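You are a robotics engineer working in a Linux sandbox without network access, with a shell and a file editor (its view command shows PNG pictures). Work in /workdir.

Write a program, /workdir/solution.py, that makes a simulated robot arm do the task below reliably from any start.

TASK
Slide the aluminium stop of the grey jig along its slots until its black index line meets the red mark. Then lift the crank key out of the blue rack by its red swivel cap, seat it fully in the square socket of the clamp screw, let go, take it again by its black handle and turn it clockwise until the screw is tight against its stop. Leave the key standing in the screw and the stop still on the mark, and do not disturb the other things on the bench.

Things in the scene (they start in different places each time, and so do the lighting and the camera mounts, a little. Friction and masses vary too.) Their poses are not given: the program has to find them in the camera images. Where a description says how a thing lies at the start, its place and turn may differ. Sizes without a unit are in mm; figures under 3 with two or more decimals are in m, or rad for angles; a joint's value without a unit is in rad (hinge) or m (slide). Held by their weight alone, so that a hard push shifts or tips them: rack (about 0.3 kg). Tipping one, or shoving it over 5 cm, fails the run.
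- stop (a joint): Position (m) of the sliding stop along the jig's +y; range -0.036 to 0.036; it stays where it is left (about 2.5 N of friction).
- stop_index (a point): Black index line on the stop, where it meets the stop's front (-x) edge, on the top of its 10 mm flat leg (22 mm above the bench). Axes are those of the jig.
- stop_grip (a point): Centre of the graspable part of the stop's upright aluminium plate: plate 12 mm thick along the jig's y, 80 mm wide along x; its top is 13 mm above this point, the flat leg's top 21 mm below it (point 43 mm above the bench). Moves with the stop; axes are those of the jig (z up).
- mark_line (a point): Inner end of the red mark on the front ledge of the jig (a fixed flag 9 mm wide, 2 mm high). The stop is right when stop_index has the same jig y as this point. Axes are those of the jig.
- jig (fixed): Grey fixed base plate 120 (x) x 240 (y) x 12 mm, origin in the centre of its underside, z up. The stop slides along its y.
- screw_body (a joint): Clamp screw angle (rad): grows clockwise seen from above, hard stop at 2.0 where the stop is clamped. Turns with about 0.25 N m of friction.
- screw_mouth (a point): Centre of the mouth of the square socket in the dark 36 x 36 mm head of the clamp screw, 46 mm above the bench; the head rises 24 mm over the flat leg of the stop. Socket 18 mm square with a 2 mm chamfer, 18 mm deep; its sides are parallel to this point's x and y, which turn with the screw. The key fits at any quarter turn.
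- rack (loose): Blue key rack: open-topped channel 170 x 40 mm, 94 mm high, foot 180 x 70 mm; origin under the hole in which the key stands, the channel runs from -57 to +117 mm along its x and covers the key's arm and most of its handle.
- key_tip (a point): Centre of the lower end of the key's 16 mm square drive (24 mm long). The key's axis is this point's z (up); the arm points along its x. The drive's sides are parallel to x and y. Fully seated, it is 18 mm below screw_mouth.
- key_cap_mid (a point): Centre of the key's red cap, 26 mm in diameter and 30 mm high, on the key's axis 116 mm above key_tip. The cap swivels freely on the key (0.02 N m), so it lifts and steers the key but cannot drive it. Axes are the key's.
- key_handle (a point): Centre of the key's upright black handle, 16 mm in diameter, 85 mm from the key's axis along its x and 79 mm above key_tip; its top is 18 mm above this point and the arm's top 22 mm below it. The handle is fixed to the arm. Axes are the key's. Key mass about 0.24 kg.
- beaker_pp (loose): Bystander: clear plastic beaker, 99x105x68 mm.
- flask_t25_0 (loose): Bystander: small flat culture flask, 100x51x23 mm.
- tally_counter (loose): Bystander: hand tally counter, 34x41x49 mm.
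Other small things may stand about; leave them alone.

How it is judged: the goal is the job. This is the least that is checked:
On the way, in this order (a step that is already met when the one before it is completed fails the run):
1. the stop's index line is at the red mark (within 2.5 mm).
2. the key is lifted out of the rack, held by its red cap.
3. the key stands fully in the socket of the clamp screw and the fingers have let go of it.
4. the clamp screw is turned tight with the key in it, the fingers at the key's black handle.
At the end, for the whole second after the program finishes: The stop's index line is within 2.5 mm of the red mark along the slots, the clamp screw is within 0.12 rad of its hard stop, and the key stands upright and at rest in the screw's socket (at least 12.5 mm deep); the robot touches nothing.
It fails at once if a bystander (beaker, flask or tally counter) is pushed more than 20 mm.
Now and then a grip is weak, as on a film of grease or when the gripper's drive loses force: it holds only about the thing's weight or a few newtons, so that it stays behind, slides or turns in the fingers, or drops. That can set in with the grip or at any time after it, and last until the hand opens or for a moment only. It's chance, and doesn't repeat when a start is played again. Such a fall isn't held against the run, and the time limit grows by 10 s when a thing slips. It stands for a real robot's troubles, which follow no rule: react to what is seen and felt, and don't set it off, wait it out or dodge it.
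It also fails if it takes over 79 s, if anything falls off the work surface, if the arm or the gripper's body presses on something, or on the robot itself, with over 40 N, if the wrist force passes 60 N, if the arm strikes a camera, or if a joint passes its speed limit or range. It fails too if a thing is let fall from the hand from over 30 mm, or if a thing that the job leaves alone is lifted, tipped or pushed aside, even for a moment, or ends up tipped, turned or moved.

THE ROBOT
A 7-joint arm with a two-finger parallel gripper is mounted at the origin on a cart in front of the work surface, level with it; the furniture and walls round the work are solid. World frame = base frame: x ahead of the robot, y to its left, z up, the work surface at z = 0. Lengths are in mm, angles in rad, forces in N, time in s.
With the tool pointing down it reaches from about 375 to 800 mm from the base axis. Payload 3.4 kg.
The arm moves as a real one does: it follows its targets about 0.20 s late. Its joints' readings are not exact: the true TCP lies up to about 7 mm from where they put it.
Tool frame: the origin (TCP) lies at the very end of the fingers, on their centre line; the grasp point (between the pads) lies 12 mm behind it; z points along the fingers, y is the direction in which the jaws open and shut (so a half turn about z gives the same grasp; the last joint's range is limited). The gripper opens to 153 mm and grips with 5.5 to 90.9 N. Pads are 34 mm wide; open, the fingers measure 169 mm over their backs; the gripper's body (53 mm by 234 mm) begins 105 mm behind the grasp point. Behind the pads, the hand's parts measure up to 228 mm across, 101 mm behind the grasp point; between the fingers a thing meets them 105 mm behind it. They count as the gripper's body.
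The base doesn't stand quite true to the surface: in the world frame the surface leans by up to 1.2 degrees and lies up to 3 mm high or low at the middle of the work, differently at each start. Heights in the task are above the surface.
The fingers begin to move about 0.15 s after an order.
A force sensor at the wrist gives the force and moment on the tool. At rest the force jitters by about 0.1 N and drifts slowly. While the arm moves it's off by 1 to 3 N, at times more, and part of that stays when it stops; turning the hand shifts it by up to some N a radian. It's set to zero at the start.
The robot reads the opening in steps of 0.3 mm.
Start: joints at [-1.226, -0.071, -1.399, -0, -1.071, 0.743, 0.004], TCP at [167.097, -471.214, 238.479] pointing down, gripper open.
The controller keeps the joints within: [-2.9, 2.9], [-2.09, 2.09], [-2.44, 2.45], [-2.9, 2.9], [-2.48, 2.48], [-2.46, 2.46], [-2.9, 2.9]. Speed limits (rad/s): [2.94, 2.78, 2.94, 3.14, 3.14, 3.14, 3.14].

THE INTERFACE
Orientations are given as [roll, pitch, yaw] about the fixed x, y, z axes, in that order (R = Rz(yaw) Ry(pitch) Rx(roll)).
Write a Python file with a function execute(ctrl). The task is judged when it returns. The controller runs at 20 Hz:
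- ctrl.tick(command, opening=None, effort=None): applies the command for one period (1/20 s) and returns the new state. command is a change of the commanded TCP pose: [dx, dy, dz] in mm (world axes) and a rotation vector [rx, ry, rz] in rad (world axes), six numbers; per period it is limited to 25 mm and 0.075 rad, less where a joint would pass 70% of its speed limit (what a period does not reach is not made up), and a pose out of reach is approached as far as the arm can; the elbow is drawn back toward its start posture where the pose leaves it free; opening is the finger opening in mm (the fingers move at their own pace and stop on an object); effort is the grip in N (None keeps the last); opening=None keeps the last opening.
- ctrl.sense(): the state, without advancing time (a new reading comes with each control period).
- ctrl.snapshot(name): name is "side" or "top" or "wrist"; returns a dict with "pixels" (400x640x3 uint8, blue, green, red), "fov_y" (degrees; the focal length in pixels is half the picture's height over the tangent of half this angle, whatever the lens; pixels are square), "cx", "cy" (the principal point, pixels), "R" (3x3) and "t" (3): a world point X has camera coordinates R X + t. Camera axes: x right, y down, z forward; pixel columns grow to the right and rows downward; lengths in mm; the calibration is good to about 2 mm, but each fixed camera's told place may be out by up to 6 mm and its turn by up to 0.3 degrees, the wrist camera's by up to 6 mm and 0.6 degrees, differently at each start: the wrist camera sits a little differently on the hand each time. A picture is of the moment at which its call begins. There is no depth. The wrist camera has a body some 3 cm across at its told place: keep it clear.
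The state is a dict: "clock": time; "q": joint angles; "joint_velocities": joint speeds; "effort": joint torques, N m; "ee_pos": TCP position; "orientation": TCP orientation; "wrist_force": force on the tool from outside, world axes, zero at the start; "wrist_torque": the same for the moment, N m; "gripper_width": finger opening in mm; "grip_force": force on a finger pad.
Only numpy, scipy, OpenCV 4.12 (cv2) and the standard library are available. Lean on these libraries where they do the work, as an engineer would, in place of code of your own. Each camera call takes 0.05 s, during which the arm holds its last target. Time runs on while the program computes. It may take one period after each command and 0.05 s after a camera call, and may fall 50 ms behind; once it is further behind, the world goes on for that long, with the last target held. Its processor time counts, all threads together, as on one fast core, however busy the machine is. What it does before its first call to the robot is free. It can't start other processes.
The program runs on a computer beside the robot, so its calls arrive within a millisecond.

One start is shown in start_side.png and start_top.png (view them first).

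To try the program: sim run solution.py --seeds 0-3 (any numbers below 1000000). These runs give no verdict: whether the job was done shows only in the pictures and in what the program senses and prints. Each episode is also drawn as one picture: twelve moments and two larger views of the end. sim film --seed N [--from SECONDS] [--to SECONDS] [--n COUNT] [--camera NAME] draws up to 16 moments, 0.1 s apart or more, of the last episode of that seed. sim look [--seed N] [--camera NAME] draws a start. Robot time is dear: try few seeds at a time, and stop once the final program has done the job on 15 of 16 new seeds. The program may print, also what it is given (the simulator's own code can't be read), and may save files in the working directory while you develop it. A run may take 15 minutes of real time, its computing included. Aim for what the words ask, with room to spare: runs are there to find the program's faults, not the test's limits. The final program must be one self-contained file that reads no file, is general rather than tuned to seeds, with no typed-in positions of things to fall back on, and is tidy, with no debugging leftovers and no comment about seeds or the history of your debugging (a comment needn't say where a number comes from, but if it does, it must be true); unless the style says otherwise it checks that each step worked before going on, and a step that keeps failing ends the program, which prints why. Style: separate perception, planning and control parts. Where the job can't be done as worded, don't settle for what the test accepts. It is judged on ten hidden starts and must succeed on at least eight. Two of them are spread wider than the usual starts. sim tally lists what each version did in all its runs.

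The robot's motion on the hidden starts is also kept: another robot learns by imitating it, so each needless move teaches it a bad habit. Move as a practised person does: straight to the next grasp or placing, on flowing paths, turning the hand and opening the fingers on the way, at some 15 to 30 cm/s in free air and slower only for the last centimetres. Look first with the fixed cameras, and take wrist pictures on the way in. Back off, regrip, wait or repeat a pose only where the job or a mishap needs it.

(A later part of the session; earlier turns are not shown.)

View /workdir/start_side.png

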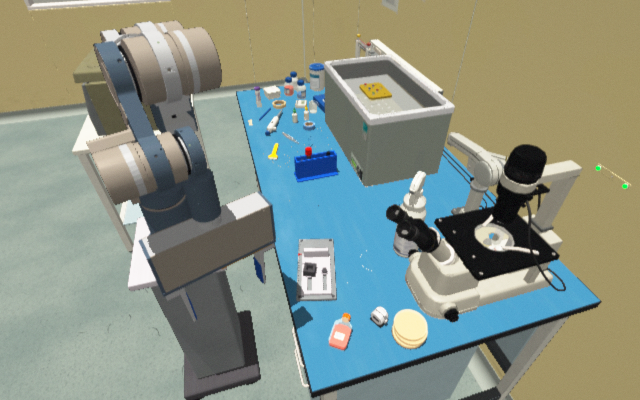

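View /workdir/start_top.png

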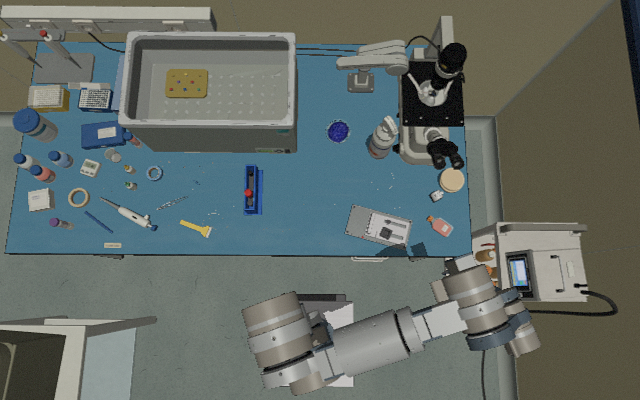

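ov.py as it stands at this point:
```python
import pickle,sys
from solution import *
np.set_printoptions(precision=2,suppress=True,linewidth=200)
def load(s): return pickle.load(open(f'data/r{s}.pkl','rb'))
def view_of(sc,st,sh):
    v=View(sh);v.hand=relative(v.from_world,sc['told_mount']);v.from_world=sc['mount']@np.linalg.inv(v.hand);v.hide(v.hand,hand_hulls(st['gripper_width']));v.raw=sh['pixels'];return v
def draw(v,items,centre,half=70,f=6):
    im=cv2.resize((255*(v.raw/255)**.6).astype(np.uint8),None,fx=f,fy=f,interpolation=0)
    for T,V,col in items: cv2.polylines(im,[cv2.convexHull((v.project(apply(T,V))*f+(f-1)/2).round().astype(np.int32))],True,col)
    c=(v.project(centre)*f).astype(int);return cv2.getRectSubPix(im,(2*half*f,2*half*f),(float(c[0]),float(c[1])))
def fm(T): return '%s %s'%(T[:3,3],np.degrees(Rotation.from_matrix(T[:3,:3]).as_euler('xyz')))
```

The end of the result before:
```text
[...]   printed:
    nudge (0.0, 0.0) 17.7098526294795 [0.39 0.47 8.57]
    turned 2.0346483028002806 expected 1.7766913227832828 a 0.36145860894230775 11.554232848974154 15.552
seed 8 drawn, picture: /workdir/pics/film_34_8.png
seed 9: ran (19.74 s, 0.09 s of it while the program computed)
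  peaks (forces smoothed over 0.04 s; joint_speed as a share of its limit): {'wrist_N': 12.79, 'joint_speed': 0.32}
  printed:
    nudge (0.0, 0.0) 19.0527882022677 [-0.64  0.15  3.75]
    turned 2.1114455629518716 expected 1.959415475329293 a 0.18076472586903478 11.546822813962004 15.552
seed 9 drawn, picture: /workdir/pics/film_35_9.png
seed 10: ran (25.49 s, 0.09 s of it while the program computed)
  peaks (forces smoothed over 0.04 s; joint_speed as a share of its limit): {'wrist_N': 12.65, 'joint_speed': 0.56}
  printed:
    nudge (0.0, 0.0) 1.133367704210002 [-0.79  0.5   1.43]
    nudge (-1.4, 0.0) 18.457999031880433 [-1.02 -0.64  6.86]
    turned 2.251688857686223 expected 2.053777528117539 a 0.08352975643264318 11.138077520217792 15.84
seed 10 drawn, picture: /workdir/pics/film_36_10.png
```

```bash
cd /workdir; cat > sm.py <<'E'
from ov import *
for seed in sys.argv[1:]:
    log,shots,ev,sc=load(seed)
    print('seed',seed,[e for e in ev if 'plan_key' in e or 'set_stop' in e], 'mark %.2f'%np.median(sc['marks']),[e.split()[-1] for e in ev if 'read_index' in e])
    runs=[];cur=None
    for s,c,o,e in log:
        if o==0 and s['grip_force']>0 or (o==0 and cur):
            cur=cur or [];cur.append((s['clock'],s['grip_force'],s['gripper_width'],np.linalg.norm(s['wrist_force'])))
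        elif cur: runs.append(np.array(cur));cur=None
    for r in runs: print('   grip t %.1f-%.1f force %.1f..%.1f width %.1f..%.1f F<%.1f'%(r[0,0],r[-1,0],r[1:,1].min(),r[1:,1].max(),r[1:,2].min(),r[1:,2].max(),r[:,3].max())) if len(r)>1 else 0
    for e in ev:
        if 'measure_hold' in e: 
            if e[e.index('m'):]!=globals().get('last'): print('  ',e)
            last=e[e.index('m'):]
E
python3 sm.py 2 3 4 5 6 7 8 9 10; sim tally
```

View /workdir/pics/film_34_8.png

```text
seed 2 ['7.08 set_stop -> True', '7.08 plan_key -> 0.61 -2.04'] mark 47.04 ['7.26', '32.46', '6.43', 'None', '46.14']
   grip t 5.2-6.2 force 12.0..12.0 width 12.1..12.1 F<14.6
   grip t 10.9-15.9 force 29.9..29.9 width 25.3..25.3 F<4.9
   grip t 19.7-22.6 force 20.0..20.1 width 15.6..15.6 F<16.3
   11.68 measure_hold -> [  -1.8    1.3 -105.5] [  0.    1.1 -35.1]
   12.13 measure_hold -> [  -1.7    1.5 -105.7] [  0.2   1.2 -35.1]
seed 3 ['5.49 set_stop -> True', '5.49 plan_key -> 1.05 -1.94'] mark 41.39 ['6.56', '6.39', '6.42', 'None', '40.82']
   grip t 3.7-4.6 force 12.0..12.0 width 12.1..12.1 F<11.2
   grip t 8.0-12.7 force 30.0..30.0 width 25.3..25.3 F<5.6
   grip t 15.0-17.6 force 19.9..20.3 width 15.6..15.8 F<13.4
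   8.79 measure_hold -> [  -1.    -0.7 -104.5] [ -0.6  -0.2 -60.3]
   9.24 measure_hold -> [  -0.9   -0.7 -104.6] [ -0.5  -0.2 -60.3]
seed 4 ['6.54 set_stop -> True', '6.54 plan_key -> 1.57 -1.93'] mark 59.98 ['12.22', '11.97', '10.76', '45.76', '59.30']
   grip t 4.7-5.7 force 0.9..12.0 width 12.1..34.0 F<6.7
   grip t 9.7-14.4 force 29.9..30.0 width 25.3..25.3 F<5.1
   grip t 17.2-20.3 force 20.0..20.1 width 15.6..15.6 F<10.2
   10.49 measure_hold -> [  -2.3    1.4 -106.9] [ -1.1   0.6 -90.2]
   10.94 measure_hold -> [  -2.4    1.5 -106.9] [ -1.1   0.8 -90.2]
seed 5 ['5.68 set_stop -> True', '5.68 plan_key -> 1.05 -2.11'] mark 50.05 ['4.00', '3.73', '3.88', '4.31', '49.88']
   grip t 3.8-4.8 force 12.0..12.1 width 12.1..12.1 F<12.8
   grip t 8.7-14.0 force 30.0..30.0 width 25.3..25.3 F<6.9
   grip t 16.3-19.0 force 20.0..20.4 width 15.6..15.8 F<13.9
   9.48 measure_hold -> [  -1.6    0.7 -105.3] [ -0.6   0.6 -60.1]
   9.93 measure_hold -> [  -1.8    0.9 -105.5] [ -0.5   0.7 -60.1]
seed 6 ['6.69 set_stop -> True', '6.69 plan_key -> 1.57 -2.16'] mark 30.02 ['-0.13', '-0.58', '-0.68', 'None', '29.72']
   grip t 4.9-5.8 force 12.0..12.0 width 12.1..12.1 F<13.0
   grip t 9.4-14.3 force 29.9..29.9 width 25.3..25.3 F<4.2
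   grip t 17.5-20.2 force 19.9..20.2 width 15.6..15.6 F<10.2
   10.24 measure_hold -> [  -1.6    1.7 -106. ] [ -0.7   0.7 -90. ]
   10.69 measure_hold -> [  -1.7    1.9 -106.1] [ -0.8   0.8 -90. ]
seed 7 ['5.44 set_stop -> True', '5.44 plan_key -> 1.57 -2.11'] mark 38.34 ['8.63', '8.61', '8.39', '43.29', '39.57']
   grip t 3.6-4.5 force 0.6..12.0 width 12.1..34.0 F<15.1
   grip t 8.6-13.8 force 30.0..30.0 width 25.3..25.3 F<7.3
   grip t 16.5-19.3 force 19.9..20.0 width 15.6..15.6 F<11.1
   9.39 measure_hold -> [  -0.5   -0.2 -106.3] [ -0.1  -0.1 -90.1]
   9.84 measure_hold -> [  -0.5   -0.2 -106.5] [ -0.   -0.1 -90. ]
seed 8 ['6.53 set_stop -> True', '6.53 plan_key -> 1.31 -1.76'] mark 36.24 ['5.64', '5.62', '5.33', 'None', '35.55']
   grip t 4.8-5.7 force 12.0..12.0 width 12.1..12.1 F<12.0
   grip t 9.2-13.8 force 29.9..30.0 width 25.3..25.3 F<8.6
   grip t 16.6-19.6 force 20.0..20.1 width 15.6..15.6 F<12.2
   9.98 measure_hold -> [  -3.     0.9 -105.7] [ -1.5   0.8 -75.1]
   10.43 measure_hold -> [  -2.9    1.  -105.5] [ -1.5   0.8 -75. ]
seed 9 ['5.24 set_stop -> True', '5.24 plan_key -> 0.61 -0.02'] mark 44.67 ['None', '7.25', '7.19', 'None', '43.58']
   grip t 3.4-4.4 force 12.0..12.0 width 12.1..12.1 F<12.6
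   grip t 7.5-12.1 force 30.0..30.0 width 25.3..25.3 F<6.7
   grip t 14.4-17.3 force 20.0..20.0 width 15.6..15.6 F<11.6
   8.34 measure_hold -> [  -4.2    0.8 -107.3] [ -0.5   1.4 -35.9]
   8.79 measure_hold -> [  -4.3    0.2 -106.2] [ -0.8   1.5 -35. ]
seed 10 ['6.94 set_stop -> True', '6.94 plan_key -> 0.79 -1.87'] mark 56.30 ['8.77', '7.96', '7.70', 'None', '56.58']
   grip t 5.0-6.1 force 12.0..12.0 width 12.1..12.1 F<12.8
   grip t 10.4-16.3 force 29.8..29.9 width 25.3..25.3 F<7.0
   grip t 19.9-23.0 force 19.9..20.0 width 15.6..15.8 F<12.5
   11.24 measure_hold -> [  -1.4    1.7 -105.5] [ -0.1   1.  -45.1]
   11.69 measure_hold -> [  -1.6    1.9 -105.3] [ -0.1   1.2 -45.1]
version 1, probe0.py: 2 runs, on seeds 0-1; peak wrist force 0 N, highest fall 0 mm, largest shift of a thing to be left alone 0 mm
version 2, probe0.py: 16 runs, on seeds 0-15; peak wrist force 0 N, highest fall 0 mm, largest shift of a thing to be left alone 0 mm
version 3, probe1.py: 1 runs, on seeds 0; peak wrist force 2 N, highest fall 0 mm, largest shift of a thing to be left alone 0 mm
version 4, run2.py: 1 runs, on seeds 0; peak wrist force 20 N, highest fall 13 mm, largest shift of a thing to be left alone 0 mm
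version 5, dev.py: 1 runs, on seeds 0; peak wrist force 29 N, highest fall 0 mm, largest shift of a thing to be left alone 0 mm
version 6, dev.py: 1 runs, on seeds 0; peak wrist force 13 N, highest fall 0 mm, largest shift of a thing to be left alone 0 mm
version 7, dev.py: 2 runs, on seeds 0-1; peak wrist force 15 N, highest fall 0 mm, largest shift of a thing to be left alone 0 mm
version 8, dev.py: 6 runs, on seeds 2-7; peak wrist force 24 N, highest fall 0 mm, largest shift of a thing to be left alone 0 mm
version 9, dev.py: 6 runs, on seeds 3,5-6,8-10; peak wrist force 15 N, highest fall 0 mm, largest shift of a thing to be left alone 0 mm
The program as it stands hasn't run.
```

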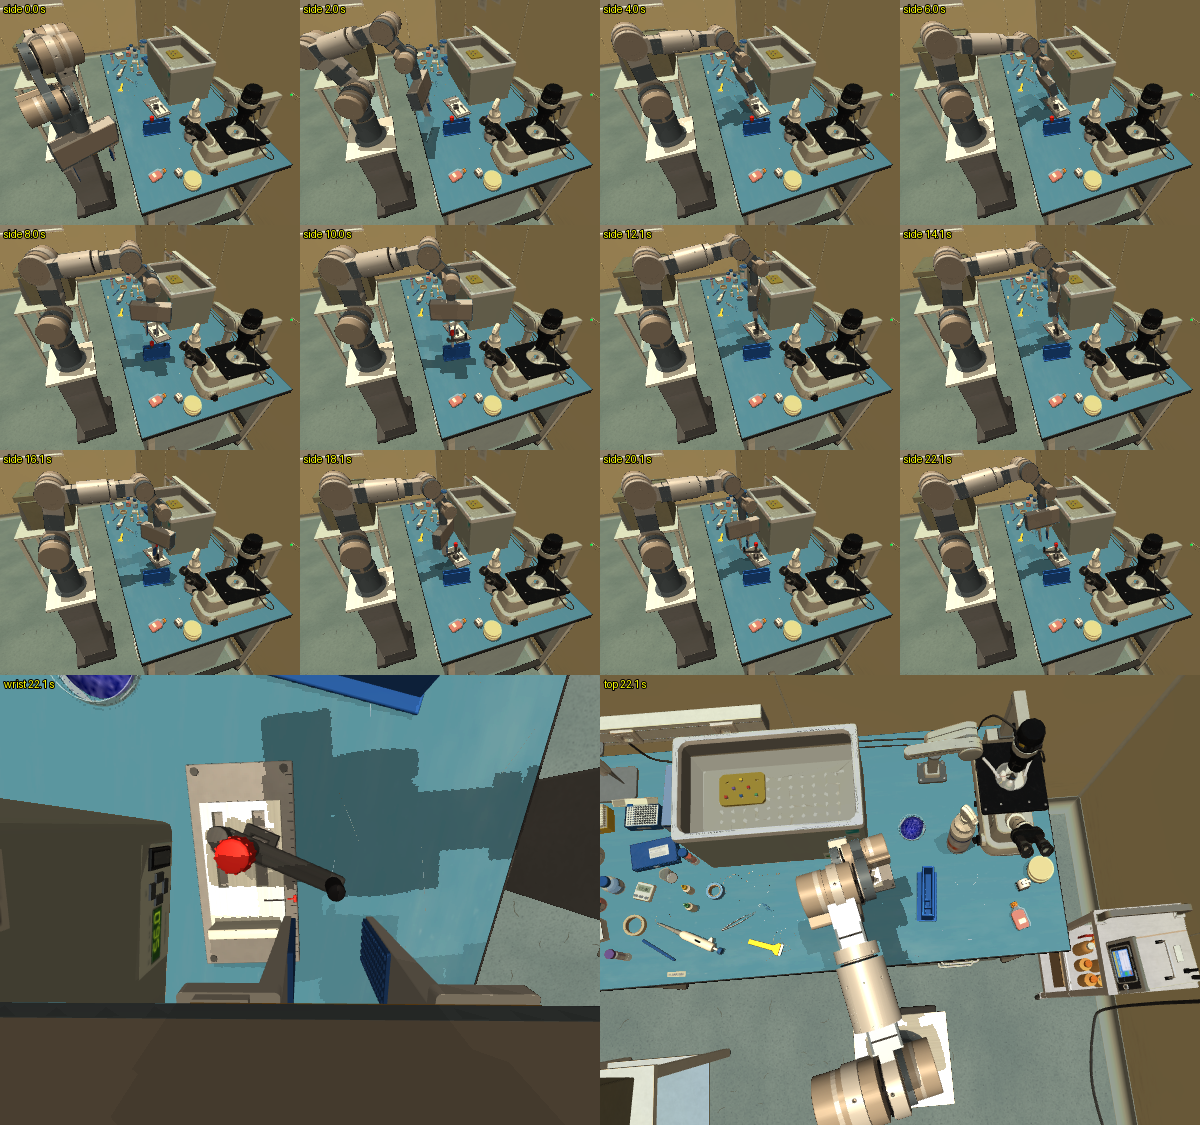

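```bash
cd /workdir; cat > d.py <<'E'
from ov import *
ims=[]
def find_handle(view, key, span):
    turns=np.arange(-span,span,0.02)
    body=np.vstack([cylinder(4,(70,80,90),HANDLE_RADIUS)[::4]])
    level=view.log_brightness(key,np.array([apply(frame(rotvec=t*UP),body) for t in turns]))
    level=np.nan_to_num(level,nan=np.log(90)).mean(1)
    w=np.clip(level.min()+.15-level,0,None)
    return np.average(turns,weights=w),np.exp(level.min()),np.exp(np.median(level))
for seed in (0,1,2,3,4,5,6,7,8,9,10):
  log,shots,ev,sc=load(seed);n,st,sh=shots[-1];v=view_of(sc,st,sh)
  J=sc['jig'];r=v.hand[:3,3]-sc['mouth'];hy=np.arctan2(r[1],r[0]);ty=yaw_of(J)-2-SOCKET_PLAY;ty=hy+wrap(ty-hy,QUARTER)
  K=frame(sc['mouth']-18*UP,ty*UP);d=find_handle(v,K,.8)
  K2,n=fit_pose(v,K@frame(rotvec=d[0]*UP),KEY,(1,1,1.5,.03,.03,.06),(8,4,2),spacing=2.)
  print(seed,'hand %.3f'%(hy-ty),np.array(d),fm(relative(K,K2)),n)
  ims.append(draw(v,[(K2,s.vertices,(0,255,255)) for s in KEY],apply(K2,(45,0,80)),80,3))
ims.append(ims[0]*0)
cv2.imwrite('m.png',np.vstack([np.hstack(ims[i:i+4]) for i in (0,4,8)]))
E
python3 d.py
```

View /workdir/m.png

```text
0 hand -0.132 [  0.03  27.51 148.2 ] [-0.97  0.04 -1.11] [-1.13  1.06  0.57] [ 8  0 13  0  7]
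1 hand -0.095 [  0.05  56.35 154.38] [-0.23  0.45  0.65] [ 0.63 -1.12  3.03] [ 0  0 25  0  2]
2 hand -0.130 [  0.1   38.04 149.58] [-0.57  0.46 -1.57] [-0.23 -0.51  3.57] [49  0 54  2 23]
3 hand -0.112 [ 0.05 30.85 82.26] [-1.78  0.2  -0.93] [-0.62  0.86  1.8 ] [11  0 25  1  4]
4 hand -0.140 [  0.09  50.8  104.46] [-0.71 -0.73 -1.95] [ 1.08 -0.58  6.02] [48  0 49  0 19]
5 hand -0.122 [  0.09  25.43 134.76] [-0.91  0.39  0.43] [ 0.29 -1.57  2.84] [ 0  0 23  0  4]
6 hand -0.117 [  0.05  37.62 105.61] [-1.06  1.71 -0.89] [ 1.39 -1.    2.94] [48  0 51  0 20]
7 hand -0.139 [ 0.19 24.13 86.86] [-0.48 -1.15 -1.1 ] [-0.9  -0.39 11.89] [49  1 47  0 16]
8 hand -0.182 [  0.11  30.07 117.91] [-0.48 -0.72 -0.92] [ 0.71 -0.78  7.3 ] [57  0 44  1 18]
9 hand -0.094 [  0.04  59.17 134.95] [-0.68 -0.08 -0.43] [-1.12 -0.16  1.08] [ 1  0 12  0  4]
10 hand -0.121 [ 0.04 31.25 89.37] [-0.81  0.89 -1.08] [ 0.25 -0.58  4.47] [42  0 52  2 22]
```

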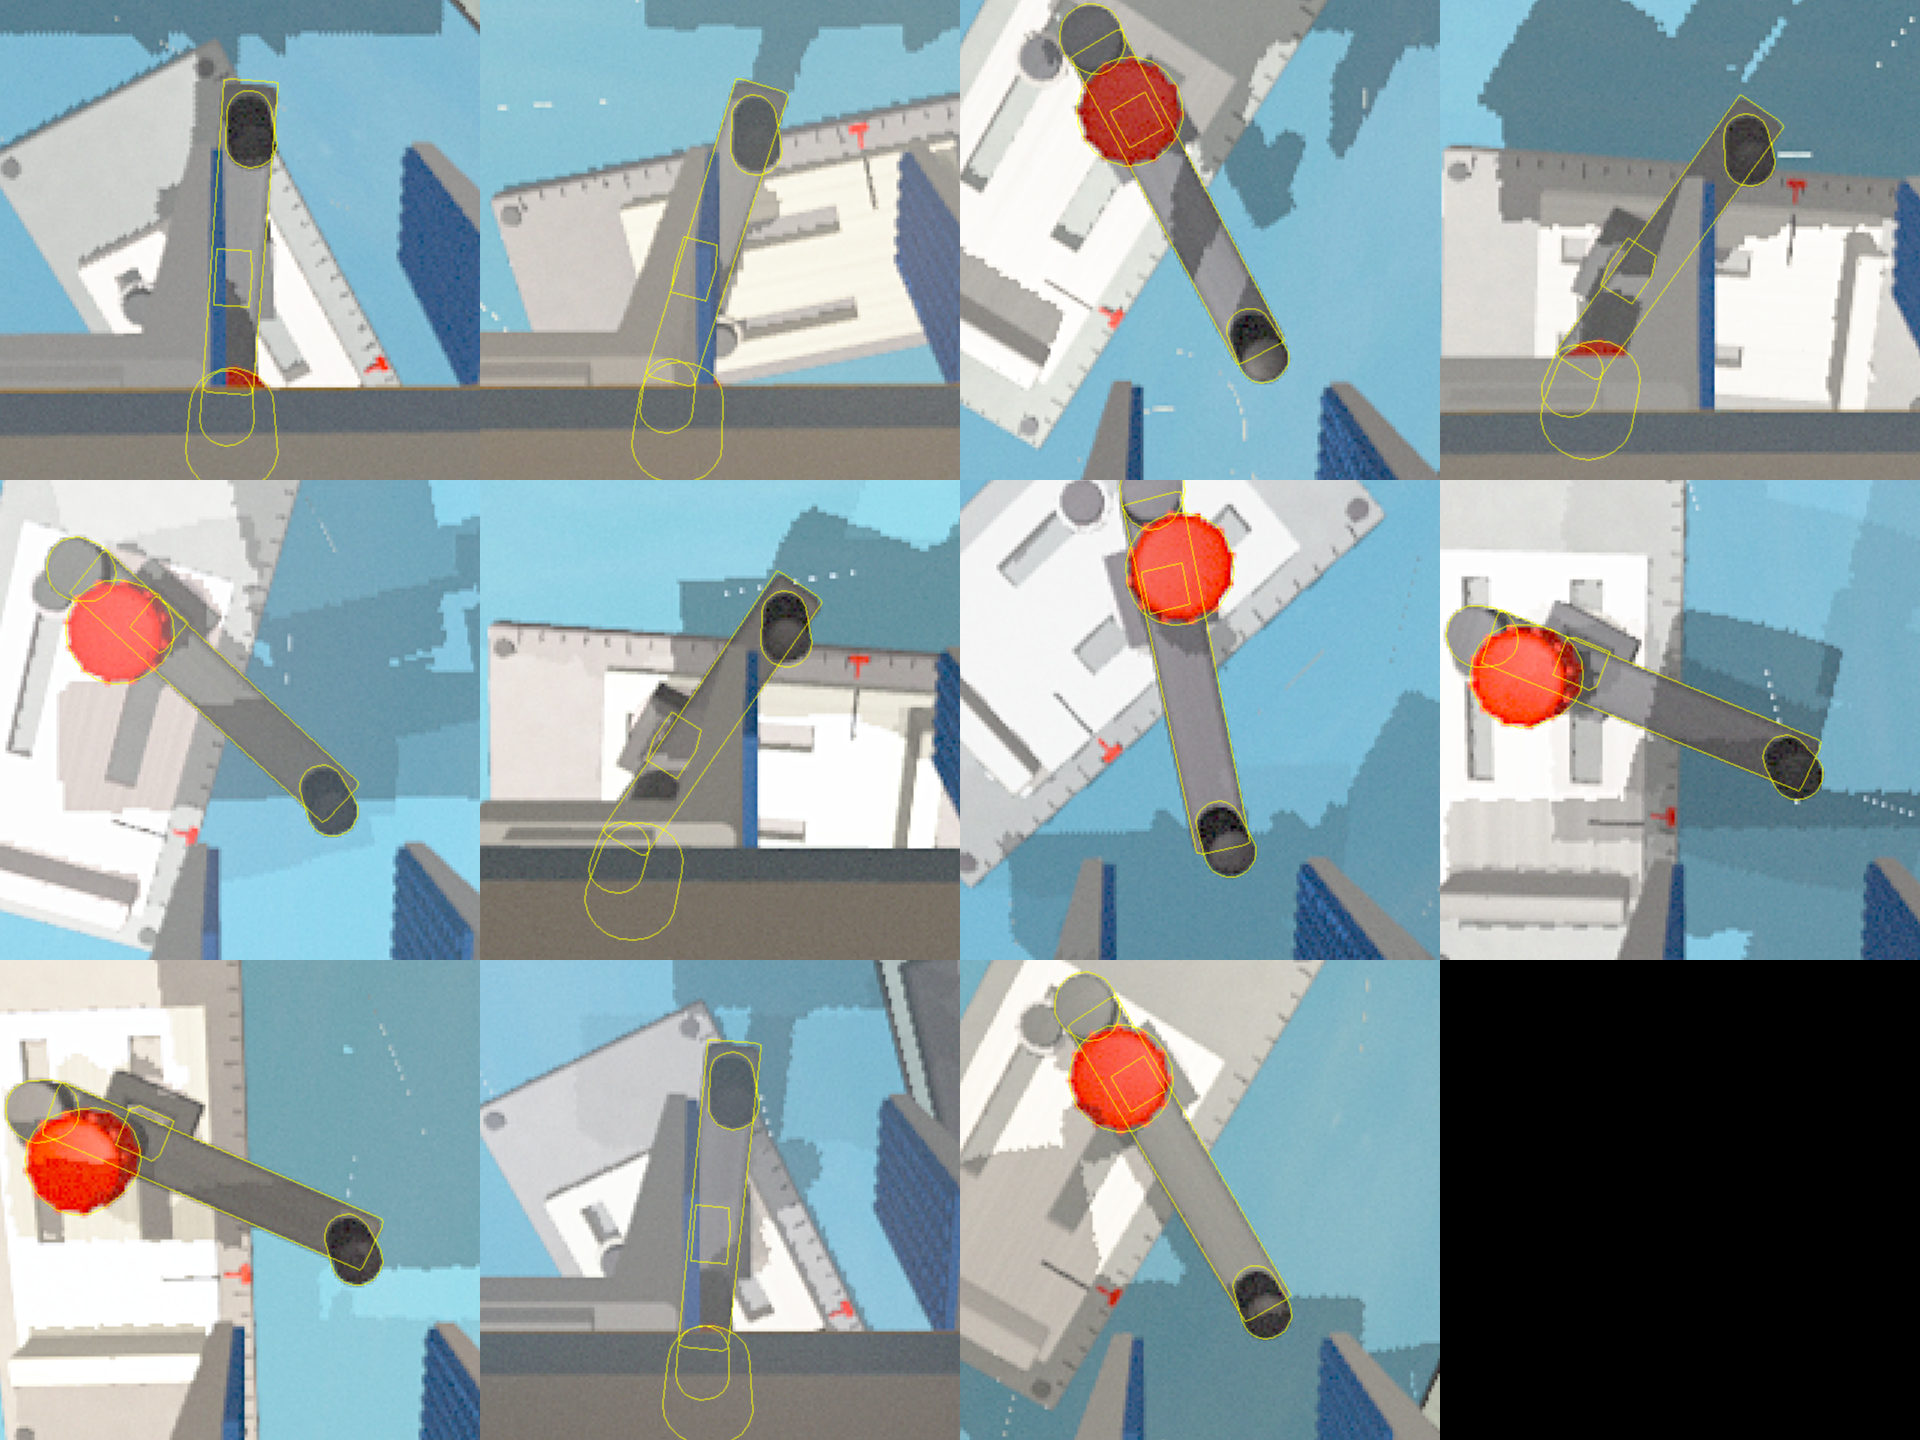

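```bash
cd /workdir; cat >> d.py <<'E'
for seed in (2,3,4,5,6,7,8,10):
  log,shots,ev,sc=load(seed);n,st,sh=shots[-1];v=view_of(sc,st,sh);J=sc['jig']
  r=v.hand[:3,3]-sc['mouth'];hy=np.arctan2(r[1],r[0]);ty=yaw_of(J)-2-SOCKET_PLAY;ty=hy+wrap(ty-hy,QUARTER)
  K=frame(sc['mouth']-18*UP,ty*UP);K=K@frame(rotvec=find_handle(v,K,.8)[0]*UP);v.hide(K,[s.vertices for s in KEY]+[cylinder(10,(50,108))])
  H,n=fit_screw_head(v,J,2.0,1.5);print(seed,'screw angle %.3f'%(-yaw_of(relative(J,H))),n)
E
python3 d.py | tail -8; sed -n '/^class Scene/,$p' solution.py
```

```text
2 screw angle 2.015 18
3 screw angle 1.998 32
4 screw angle 1.994 28
5 screw angle 2.001 31
6 screw angle 2.004 31
7 screw angle 2.005 37
8 screw angle 1.997 33
10 screw angle 2.002 26
class Scene:
    """What is known of the things on the bench, kept up to date from wrist pictures."""

    def __init__(self, ctrl):
        self.ctrl = ctrl
        top, wrist, state = View(ctrl.snapshot("top")), View(ctrl.snapshot("wrist")), ctrl.sense()
        self.jig, self.rack = find_jig(top), find_rack(top)
        self.key = self.rack @ KEY_IN_RACK
        self.told_mount = wrist.from_world @ sensed_hand(state)
        self.mount = calibrate_mount(wrist, state)
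        self.marks, self.index = [], None
        self.screw_angles = []
        self.mouth = apply(self.jig, SCREW_MOUTH)

    @property
    def mark(self):
        return np.median(self.marks)

    @property
    def screw_angle(self):
        return np.median(self.screw_angles)

    def look(self):
        """Take a wrist picture; view.hand is the hand's frame at that moment."""
        opening = self.ctrl.sense()["gripper_width"]
        view = View(self.ctrl.snapshot("wrist"))
        view.hand = relative(view.from_world, self.told_mount)
        view.from_world = self.mount @ np.linalg.inv(view.hand)
        view.hide(view.hand, hand_hulls(opening))
        return view

    def update_jig(self, view, spread=3.0):
        solids, reaches = [PLATE], (14, 5, 2)
        if self.screw_angles:
            head = apply(frame(SCREW_MOUTH, -self.screw_angle * UP), SCREW_HEAD.vertices)
            solids, reaches = [PLATE, Solid(head, darkness), *BOLTS], (5, 2.5, 1.5)
        if self.index is not None:
            view.hide(self.jig, [leg_end(self.index)])
        jig, support = fit_pose(view, self.jig, solids, (spread, spread, spread, 0.01, 0.01, spread / 200), reaches)
        if support[0] >= 50:
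            self.jig, self.mouth = jig, apply(jig, SCREW_MOUTH)
        return support[0] >= 50

    def update_socket(self, view):
        if self.update_jig(view):
            self.mouth = fit_screw_head(view, self.jig, self.screw_angle, 0.5)[0][:3, 3]

    def read_scale(self, view, expected=None):
        """Note the mark and the index line; true if the line was seen."""
        mark, index = read_mark(view, self.jig), read_index(view, self.jig, expected)
        if mark is not None:
            self.marks.append(mark)
        if index is not None:
            self.index = index
        return index is not None

    def study_jig(self, view):
        """Measure the jig, its mark, the stop and the screw; true once all of them are known."""
        if self.update_jig(view, 3.0 if self.screw_angles else 10.0):
            self.read_scale(view, self.index)
            angle = self.screw_angle if self.screw_angles else find_screw_angle(view, self.jig)
            head, support = fit_screw_head(view, self.jig, angle, 1.0)
            if support >= 40:
                self.screw_angles.append(angle + wrap(-yaw_of(relative(self.jig, head)) - angle))
        return bool(self.marks and self.screw_angles) and self.index is not None

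    def update_key_in_rack(self, view):
        rack, support = fit_pose(view, self.rack, RACK, (8, 8, 7, 0.008, 0.008, 0.04), (14, 5, 2), spacing=4.0)
        if support.sum() < 40:
            return False
        key, support = fit_pose(view, rack @ KEY_IN_RACK, [CAP], (3, 3, 0.5, 1e-3, 1e-3, 1e-3), (6, 2), spacing=2.0)
        if support[0] < 15:
            return False
        self.rack, self.key = rack, key
        return True

    def measure_hold(self, view, hold):
        """The key's frame in the hand, starting from the earlier estimate; None if it is not there."""
        pivot = view.hand @ frame(apply(hold, CAP_HEIGHT * UP))
        key, support = fit_pose(view, view.hand @ hold, KEY, (2, 0.7, 2, 0.006, 0.03, 0.06), (7, 3, 2), pivot, 2.0)
        if support[0] < 8 or support[1:].sum() < 15:
            return None
        measured = relative(view.hand, key)
        moved = abs(apply(measured, KEY_POINTS) - apply(hold, KEY_POINTS)).max() > 2.5
        return measured if moved or support[1] >= 6 else hold  # it is finest with the drive in sight

    def update_standing_key(self, view):
        """Measure the key where it should stand in the socket; true if it does."""
        key, support = fit_pose(view, self.key, KEY, (1, 1, 1.5, 0.03, 0.03, 0.06), (8, 4, 2), spacing=2.0)
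        if support[0] < 12:
            return False
        self.key = key
        return True


# ====================================================================== planning

TRAVEL_HEIGHT = 175.0  # of the TCP over the bench: clear of the cap of a key in the rack or the socket
STOP_LEAN = 0.25  # keeps the camera back from the furniture and shows it the jig's front ledge
HAND_OUTLINE = np.array([(27, 117), (27, -117), (-27, 117), (-27, -117), (92, 22), (84, 38), (84, 6)], float)
NEAREST_REACH, ROOMY_REACH, WRIST_RANGE = 375.0, 640.0, 2.65

# The hand's heading less the direction of the key's arm; these leave the drive in the camera's sight.
CAP_GRIP_ANGLES = np.radians([35, 45, 60, 75, 90, -50, -65, -80, -95])

KeyPlan = namedtuple("KeyPlan", "grip_angle socket_yaw")


def jig_pose(jig, x, y, z):
    return np.r_[apply(jig, (x, y, z)), yaw_of(jig), STOP_LEAN]


def posture_cost(points, headings):
    """Cost of hand poses. Furniture stands beyond the work, so the hand is kept near the base."""
    spot = points[..., 0] + 1j * points[..., 1]
    outline = spot[..., None] + np.exp(1j * headings)[..., None] * (HAND_OUTLINE @ (1, 1j))
    return ((np.maximum(abs(outline).max(-1) - ROOMY_REACH, 0) / 25) ** 2
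            + (np.maximum(NEAREST_REACH - abs(spot), 0) / 15) ** 2
            + 1e3 * (abs(np.angle(spot) - headings) > WRIST_RANGE))


def turn_cost(start, end):
    return 0.7 * abs(end - start)


def plan_crank(mouth, rack, arm_yaw, turn, headings):
    """For each heading the hand may come with: the cost of cranking and the heading at the handle.

    The hand turns with the handle, which is best pushed by the face of a pad.
    """
    share = np.linspace(0, 1, 8)
    path = mouth + HANDLE_RADIUS * direction(arm_yaw - turn * share)
    skews = np.tile(np.radians(np.arange(-45, 46, 15)), 5)
    starts = arm_yaw + skews + np.repeat(np.arange(-2, 3), 7) * np.pi
    in_rack = apply(np.linalg.inv(rack), path)
    rack_gap = np.hypot(np.maximum(abs(in_rack[:, 0] - 30) - 87, 0), np.maximum(abs(in_rack[:, 1]) - 20, 0))
    cranking = (posture_cost(path, starts[:, None] - turn * share).max(1) + 2.5 * skews ** 2
                + (max(45 - rack_gap.min(), 0) / 4) ** 2)
    headings = np.atleast_1d(headings)[:, None]
    cost = (cranking + turn_cost(headings, starts)
            + 0.5 * posture_cost((mouth + path[0]) / 2, (headings + starts) / 2))
    return cost.min(1), starts[cost.argmin(1)]


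def remaining_turn(screw_angle):
    """Turn left to the hard stop: the screw starts loose, more than half a radian short of it."""
    return 0.55 + (SCREW_TIGHT - screw_angle - 0.55) % QUARTER


def plan_key(scene, heading):
    """Choose how to hold the cap and at which quarter turn to seat the key."""
    key_yaw, turn = yaw_of(scene.key), remaining_turn(scene.screw_angle) + SOCKET_PLAY
    taking = key_yaw + CAP_GRIP_ANGLES
    options = []
    for quarter in range(-3, 5):
        socket_yaw = yaw_of(scene.jig) - scene.screw_angle + quarter * QUARTER
        seating = socket_yaw + CAP_GRIP_ANGLES
        cost = (turn_cost(heading, taking) + posture_cost(scene.key[:3, 3], taking)
                + turn_cost(taking, seating) + posture_cost(scene.mouth, seating)
                + plan_crank(scene.mouth, scene.rack, socket_yaw, turn, seating)[0])
        options.append((cost.min(), KeyPlan(CAP_GRIP_ANGLES[cost.argmin()], socket_yaw)))
    return min(options)[1]


def pose_for_key(hold, tip, yaw):
    """The hand pose that stands the held key upright with its tip at `tip` and its arm toward `yaw`."""
    lean = np.arctan2(hold[0, 2], hold[2, 2])
    upright = frame(rotvec=(0, -lean, 0)) @ hold
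    heading = yaw - yaw_of(upright)
    return np.r_[tip - apply(frame(rotvec=heading * UP), upright[:3, 3]), heading, lean]


def centred(hold):
    """The hold after the closing pads have drawn the cap onto the hand's middle plane."""
    cap = apply(hold, CAP_HEIGHT * UP)
    roll = np.arcsin(hold[1, 2]) * np.cross(hold[:3, 2], (0, -1, 0))
    return frame(cap * (1, 0, 1), roll) @ frame(-cap) @ hold


def raised(pose, z):
    return np.r_[pose[:2], z, pose[3:]]


# ====================================================================== control

PERIOD = 0.05
FREE_SPEED, NEAR_SPEED, CREEP_SPEED, TURN_RATE = 280.0, 170.0, 14.0, 1.25
DELAY, LAG = 0.12, 0.10  # the arm follows its targets after a delay and a first-order lag
BUMP_FORCE = 35.0


class Arm:
    """Moves the hand by smooth strokes that add up, so that one can blend into the next."""

    def __init__(self, ctrl):
        self.ctrl = ctrl
        self.state = ctrl.sense()
        self.target = np.zeros(5)
        self.target = self.goal = self.expected = self.pose
        self.pending = np.zeros((0, 5))
        self.history = [(self.state["clock"], self.target)]
        self.trimming = True
        self.opening = self.effort = None

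    @property
    def pose(self):
        hand = sensed_hand(self.state)
        heading = np.arctan2(-hand[0, 1], hand[1, 1])
        return np.r_[hand[:3, 3], self.target[3] + wrap(heading - self.target[3]), np.arctan2(hand[2, 0], hand[2, 2])]

    @property
    def force(self):
        return np.array(self.state["wrist_force"])

    @property
    def width(self):
        return self.state["gripper_width"]

    @property
    def time_left(self):
        return len(self.pending) * PERIOD

    def stroke(self, path, cruise_time, ramp_time=0.45):
        """Add a move that starts now; path(share) gives the poses from the present goal onward."""
        cruise = np.ones(max(int(np.ceil(cruise_time / PERIOD)), 1))
        speeds = np.convolve(cruise, np.hanning(round(ramp_time / PERIOD) + 2)[1:-1])
        steps = np.diff(path(np.r_[0, np.cumsum(speeds) / speeds.sum()]), axis=0)
        self.pending = np.pad(self.pending, ((0, max(len(steps) - len(self.pending), 0)), (0, 0)))
        self.pending[:len(steps)] += steps
        self.goal = self.goal + steps.sum(0)

    def aim(self, goal, speed=FREE_SPEED, ramp_time=0.45):
        change = goal - self.goal
        cruise_time = max(np.linalg.norm(change[:3]) / speed, np.linalg.norm(change[3:]) / TURN_RATE)
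        self.stroke(lambda share: share[:, None] * change, cruise_time, ramp_time)

    def circle(self, centre, turn, rate, ramp_time=0.45):
        """Swing the hand about the vertical through `centre`, turning it along."""
        start = self.goal

        def path(share):
            return np.array([np.r_[centre + apply(frame(rotvec=a * UP), start[:3] - centre), start[3] + a, start[4]]
                             for a in share * turn])

        self.stroke(path, abs(turn) / rate, ramp_time)

    def halt(self):
        """Drop the moves under way and stay where the hand is now."""
        self.pending, self.goal = np.zeros((0, 5)), self.target
        self.aim(self.pose, 400.0, PERIOD)

    def grip(self, opening, effort=None):
        self.opening, self.effort = opening, effort

    def tick(self):
        step = self.pending[0] if len(self.pending) else np.zeros(5)
        self.pending = self.pending[1:]
        sent = step.copy()
        if self.trimming and np.linalg.norm(self.target[:3] - self.expected[:3]) < 5:
            sent += 0.1 * (self.expected - self.pose)  # makes up what the controller dropped
        turn = hand_frame(self.target + sent)[:3, :3] @ hand_frame(self.target)[:3, :3].T
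        self.history = self.history[-9:] + [(self.ctrl.sense()["clock"], self.target + step)]
        self.target, before = self.target + step, self.state["clock"]
        self.state = self.ctrl.tick(np.r_[sent[:3], cv2.Rodrigues(turn)[0].ravel()], self.opening, self.effort)
        self.follow(before, self.state["clock"])

    def follow(self, start, end):
        """Advance the estimate of where an unhindered arm would be."""
        times, step = np.linspace(start, end, 10, endpoint=False, retstep=True)
        issued = np.searchsorted([clock for clock, _ in self.history], times - DELAY) - 1
        for i in np.maximum(issued, 0):
            self.expected = self.expected + (self.history[i][1] - self.expected) * (1 - np.exp(-step / LAG))

    def run(self, leave=0.0, until=lambda: False):
        """Play the moves up to `leave` seconds before their end (negative: past it).

        Returns true if `until` came true first.
        """
        for _ in range(round((self.time_left - leave) / PERIOD)):
            self.tick()
            if until():
                return True
            if np.linalg.norm(self.force) > BUMP_FORCE:
                self.halt()
                self.tick()
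                raise Failure("the hand has run into something")
        return False

    def wait(self, seconds, until=lambda: False):
        return self.run(self.time_left - seconds, until)

    def close(self, effort, size):
        """Close the fingers; true if they come to rest on something of the given size."""
        self.grip(0, effort)
        self.wait(1.0, lambda: self.state["grip_force"] > 0.7 * effort or self.width < size - 4)
        return abs(self.width - size) < 3

    def release(self, opening):
        held = self.width
        self.grip(opening)
        self.wait(0.6, lambda: self.width > held + 2)


# ====================================================================== the task

ATTEMPTS = 4
STOP_OPENING, CAP_OPENING, HANDLE_OPENING = 34.0, 54.0, 46.0
STOP_EFFORT, CAP_EFFORT, HANDLE_EFFORT = 12.0, 30.0, 20.0
STOP_GRIP_HEIGHT = 38.0
STOP_TOLERANCE = 1.3
HOVER = 7.0  # of the key's tip over the socket, where the slow descent begins
NUDGES = sorted(((1.4 * i, 1.4 * j) for i in range(-2, 3) for j in range(-2, 3)), key=np.linalg.norm)[:13]


class Job:
    def __init__(self, ctrl):
        self.scene = Scene(ctrl)
        self.arm = Arm(ctrl)
        self.hold = None  # the key's frame in the hand

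    def run(self):
        self.survey_jig()
        self.retry(self.set_stop, "the stop does not come to rest on the mark")
        self.retry(self.move_key, "the key cannot be brought into the socket")
        self.retry(self.tighten, "the screw cannot be turned to its stop")

    @staticmethod
    def retry(step, complaint):
        if not any(step() for _ in range(ATTEMPTS)):
            raise Failure(complaint)

    # ---- the stop

    def survey_jig(self):
        """Come in over the jig's front edge, from where the fingers hide nothing of it."""
        arm, scene = self.arm, self.scene
        arm.grip(STOP_OPENING)
        for x, y in ((-85, 45), (-115, 20), (-115, 80)):
            arm.aim(jig_pose(scene.jig, x, y, TRAVEL_HEIGHT))
            arm.run(0.6)
            scene.study_jig(scene.look())
            arm.run(0.3)
            if scene.study_jig(scene.look()):
                return
        raise Failure("the red mark or the index line cannot be seen")

    def stop_pose(self, index):
        return jig_pose(self.scene.jig, 0, index + INDEX_TO_PLATE, STOP_GRIP_HEIGHT)

    def set_stop(self):
        arm, scene = self.arm, self.scene
        arm.grip(STOP_OPENING)
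        beside = jig_pose(scene.jig, -85, scene.index + INDEX_TO_PLATE, TRAVEL_HEIGHT)
        arm.aim(arm.goal + np.r_[scene.jig[:3, 1] * (scene.jig[:3, 1] @ (beside - arm.goal)[:3]), 0, 0])
        arm.aim(self.stop_pose(scene.index), NEAR_SPEED)
        for leave in (0.95, 0.5):
            arm.run(leave)
            scene.study_jig(scene.look())
            arm.aim(self.stop_pose(scene.index))
        arm.run(-0.05)
        arm.trimming = False
        if arm.close(STOP_EFFORT, PLATE_THICKNESS):
            arm.aim(self.stop_pose(scene.mark), 110.0)
            arm.run(-0.2)
            scene.index = scene.mark
        arm.release(STOP_OPENING)
        arm.trimming = True
        arm.aim(raised(arm.goal, scene.jig[2, 3] + TRAVEL_HEIGHT))
        arm.wait(0.2)
        arm.grip(CAP_OPENING)
        for leave in (0.3, 0.0, -0.2):
            arm.run(leave)
            view = scene.look()
            if scene.update_jig(view) and scene.read_scale(view):
                return abs(scene.index - scene.mark) < STOP_TOLERANCE
        raise Failure("the index line cannot be seen after the slide")

    # ---- from the rack to the socket

    def dropped(self):
        return self.arm.width < CAP_DIAMETER - 5

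    def move_key(self):
        plan = plan_key(self.scene, self.arm.goal[3])
        return self.take_key(plan) and self.carry_key(plan) and self.seat_key(plan) and self.leave_key()

    def take_key(self, plan):
        arm, scene = self.arm, self.scene

        def grasp():
            return np.r_[apply(scene.key, (CAP_HEIGHT - GRASP_DEPTH) * UP), yaw_of(scene.key) + plan.grip_angle, 0]

        arm.grip(CAP_OPENING)
        arm.aim(raised(grasp(), arm.goal[2]))
        arm.run(0.2)
        if not scene.update_key_in_rack(scene.look()):
            arm.run(-0.2)
            if not scene.update_key_in_rack(scene.look()):
                raise Failure("the key is not in the rack")
        arm.aim(raised(grasp(), arm.goal[2]), ramp_time=0.3)
        arm.aim(grasp(), NEAR_SPEED)
        arm.run(0.45)
        scene.update_key_in_rack(scene.look())
        arm.aim(grasp())
        arm.run(-0.05)
        if not arm.close(CAP_EFFORT, CAP_DIAMETER):
            return False
        self.hold = centred(relative(sensed_hand(arm.state), scene.key))
        arm.aim(arm.goal + np.r_[scene.rack[:3, 2] * (RACK_HEIGHT + 10), 0, 0], 220.0)
        return not arm.run(0.15, self.dropped) and self.check_hold(scene.look())

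    def check_hold(self, view):
        hold = self.scene.measure_hold(view, self.hold)
        if hold is not None:
            self.hold = hold
        return hold is not None

    def socket_pose(self, plan, height):
        return pose_for_key(self.hold, self.scene.mouth + height * UP, plan.socket_yaw)

    def carry_key(self, plan):
        arm, scene = self.arm, self.scene
        arm.aim(raised(self.socket_pose(plan, 0), arm.goal[2]))
        if arm.wait(0.4, self.dropped) or not self.check_hold(scene.look()) or arm.run(0.35, self.dropped):
            return False
        arm.aim(self.socket_pose(plan, HOVER), NEAR_SPEED)
        for leave in (0.35, 0.15):
            if arm.run(leave, self.dropped):
                return False
            view = scene.look()
            if not self.check_hold(view):
                return False
            view.hide(view.hand @ self.hold, [solid.vertices for solid in KEY])
            scene.update_socket(view)
            arm.aim(self.socket_pose(plan, HOVER), ramp_time=0.2)
        return True

    def seat_key(self, plan):
        """Lower the drive into the socket; where it meets the rim, try a little to the side."""
        arm, scene = self.arm, self.scene
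        if arm.run(0.1, self.dropped):
            return False
        free = arm.force[2]

        def depth():
            return scene.mouth[2] - (sensed_hand(arm.state) @ self.hold)[2, 3]

        def stopped():
            return arm.force[2] - free > 4 or self.dropped()

        for nudge in NUDGES:
            shift = np.r_[apply(frame(rotvec=plan.socket_yaw * UP), (*nudge, 0)), 0, 0]
            if any(nudge):
                arm.aim(self.socket_pose(plan, 3) + shift, ramp_time=0.2)
                arm.run(-0.1)
            arm.aim(self.socket_pose(plan, 6 - SOCKET_DEPTH) + shift, CREEP_SPEED, 0.1)
            if not arm.run(0, lambda: stopped() or depth() > 2.5) or not stopped():
                arm.aim(arm.goal - np.r_[5 * UP, 0, 0], ramp_time=0.25)
                arm.aim(arm.goal - np.r_[5 * UP, 0, 0], 5.0, 0.1)
                arm.run(-0.2, stopped)
            arm.halt()
            scene.key = sensed_hand(arm.state) @ self.hold
            print("nudge", nudge, depth(), arm.force)
            if self.dropped() or depth() > SOCKET_DEPTH - 3:
                return True
        return False

    def leave_key(self):
        arm, scene = self.arm, self.scene
        arm.release(HANDLE_OPENING)
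        arm.aim(raised(arm.goal, scene.jig[2, 3] + TRAVEL_HEIGHT))
        arm.run(0.2)
        return scene.update_standing_key(scene.look())

    # ---- the screw

    def tighten(self):
        arm, scene = self.arm, self.scene
        tight_yaw = yaw_of(scene.jig) - SCREW_TIGHT - SOCKET_PLAY
        expected = remaining_turn(scene.screw_angle) + SOCKET_PLAY
        turn = expected + wrap(yaw_of(scene.key) - tight_yaw - expected, QUARTER)
        arm_yaw = arm.goal[3] + wrap(yaw_of(scene.key) - arm.goal[3])
        heading = plan_crank(scene.mouth, scene.rack, arm_yaw, turn, arm.goal[3])[1][0]
        grasp = np.r_[apply(scene.key, (HANDLE_RADIUS, 0, HANDLE_HEIGHT - GRASP_DEPTH + 3)), heading, 0]
        arm.aim(raised(grasp, arm.goal[2]))
        arm.run(0.35)
        arm.aim(grasp, NEAR_SPEED)
        arm.run(-0.05)
        arm.trimming = False
        if not arm.close(HANDLE_EFFORT, HANDLE_DIAMETER):
            raise Failure("no handle")

        def resistance():
            radial = arm.pose[:3] - scene.mouth
            return arm.force @ np.cross(UP, radial) / HANDLE_RADIUS

        def slipped():
            return abs(arm.width - HANDLE_DIAMETER) > 4

        arm.circle(scene.mouth, -max(turn - 0.08, 0), 1.15)
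        if not arm.run(0.3, lambda: resistance() > 15 or slipped()):
            level = resistance()
            arm.circle(scene.mouth, -0.55, 0.3, 0.3)
            arm.run(0, lambda: resistance() > level + 8 or slipped())
        arm.halt()
        print("turned", heading - arm.pose[3], "expected", turn, "a", scene.screw_angle, resistance(), arm.width)
        arm.release(HANDLE_OPENING)
        arm.aim(raised(arm.goal, scene.jig[2, 3] + TRAVEL_HEIGHT))
        arm.run(-0.2)
        scene.look()
        return True


def execute(ctrl):
    try:
        Job(ctrl).run()
    except Failure as failure:
        print("Stopped:", failure)
```

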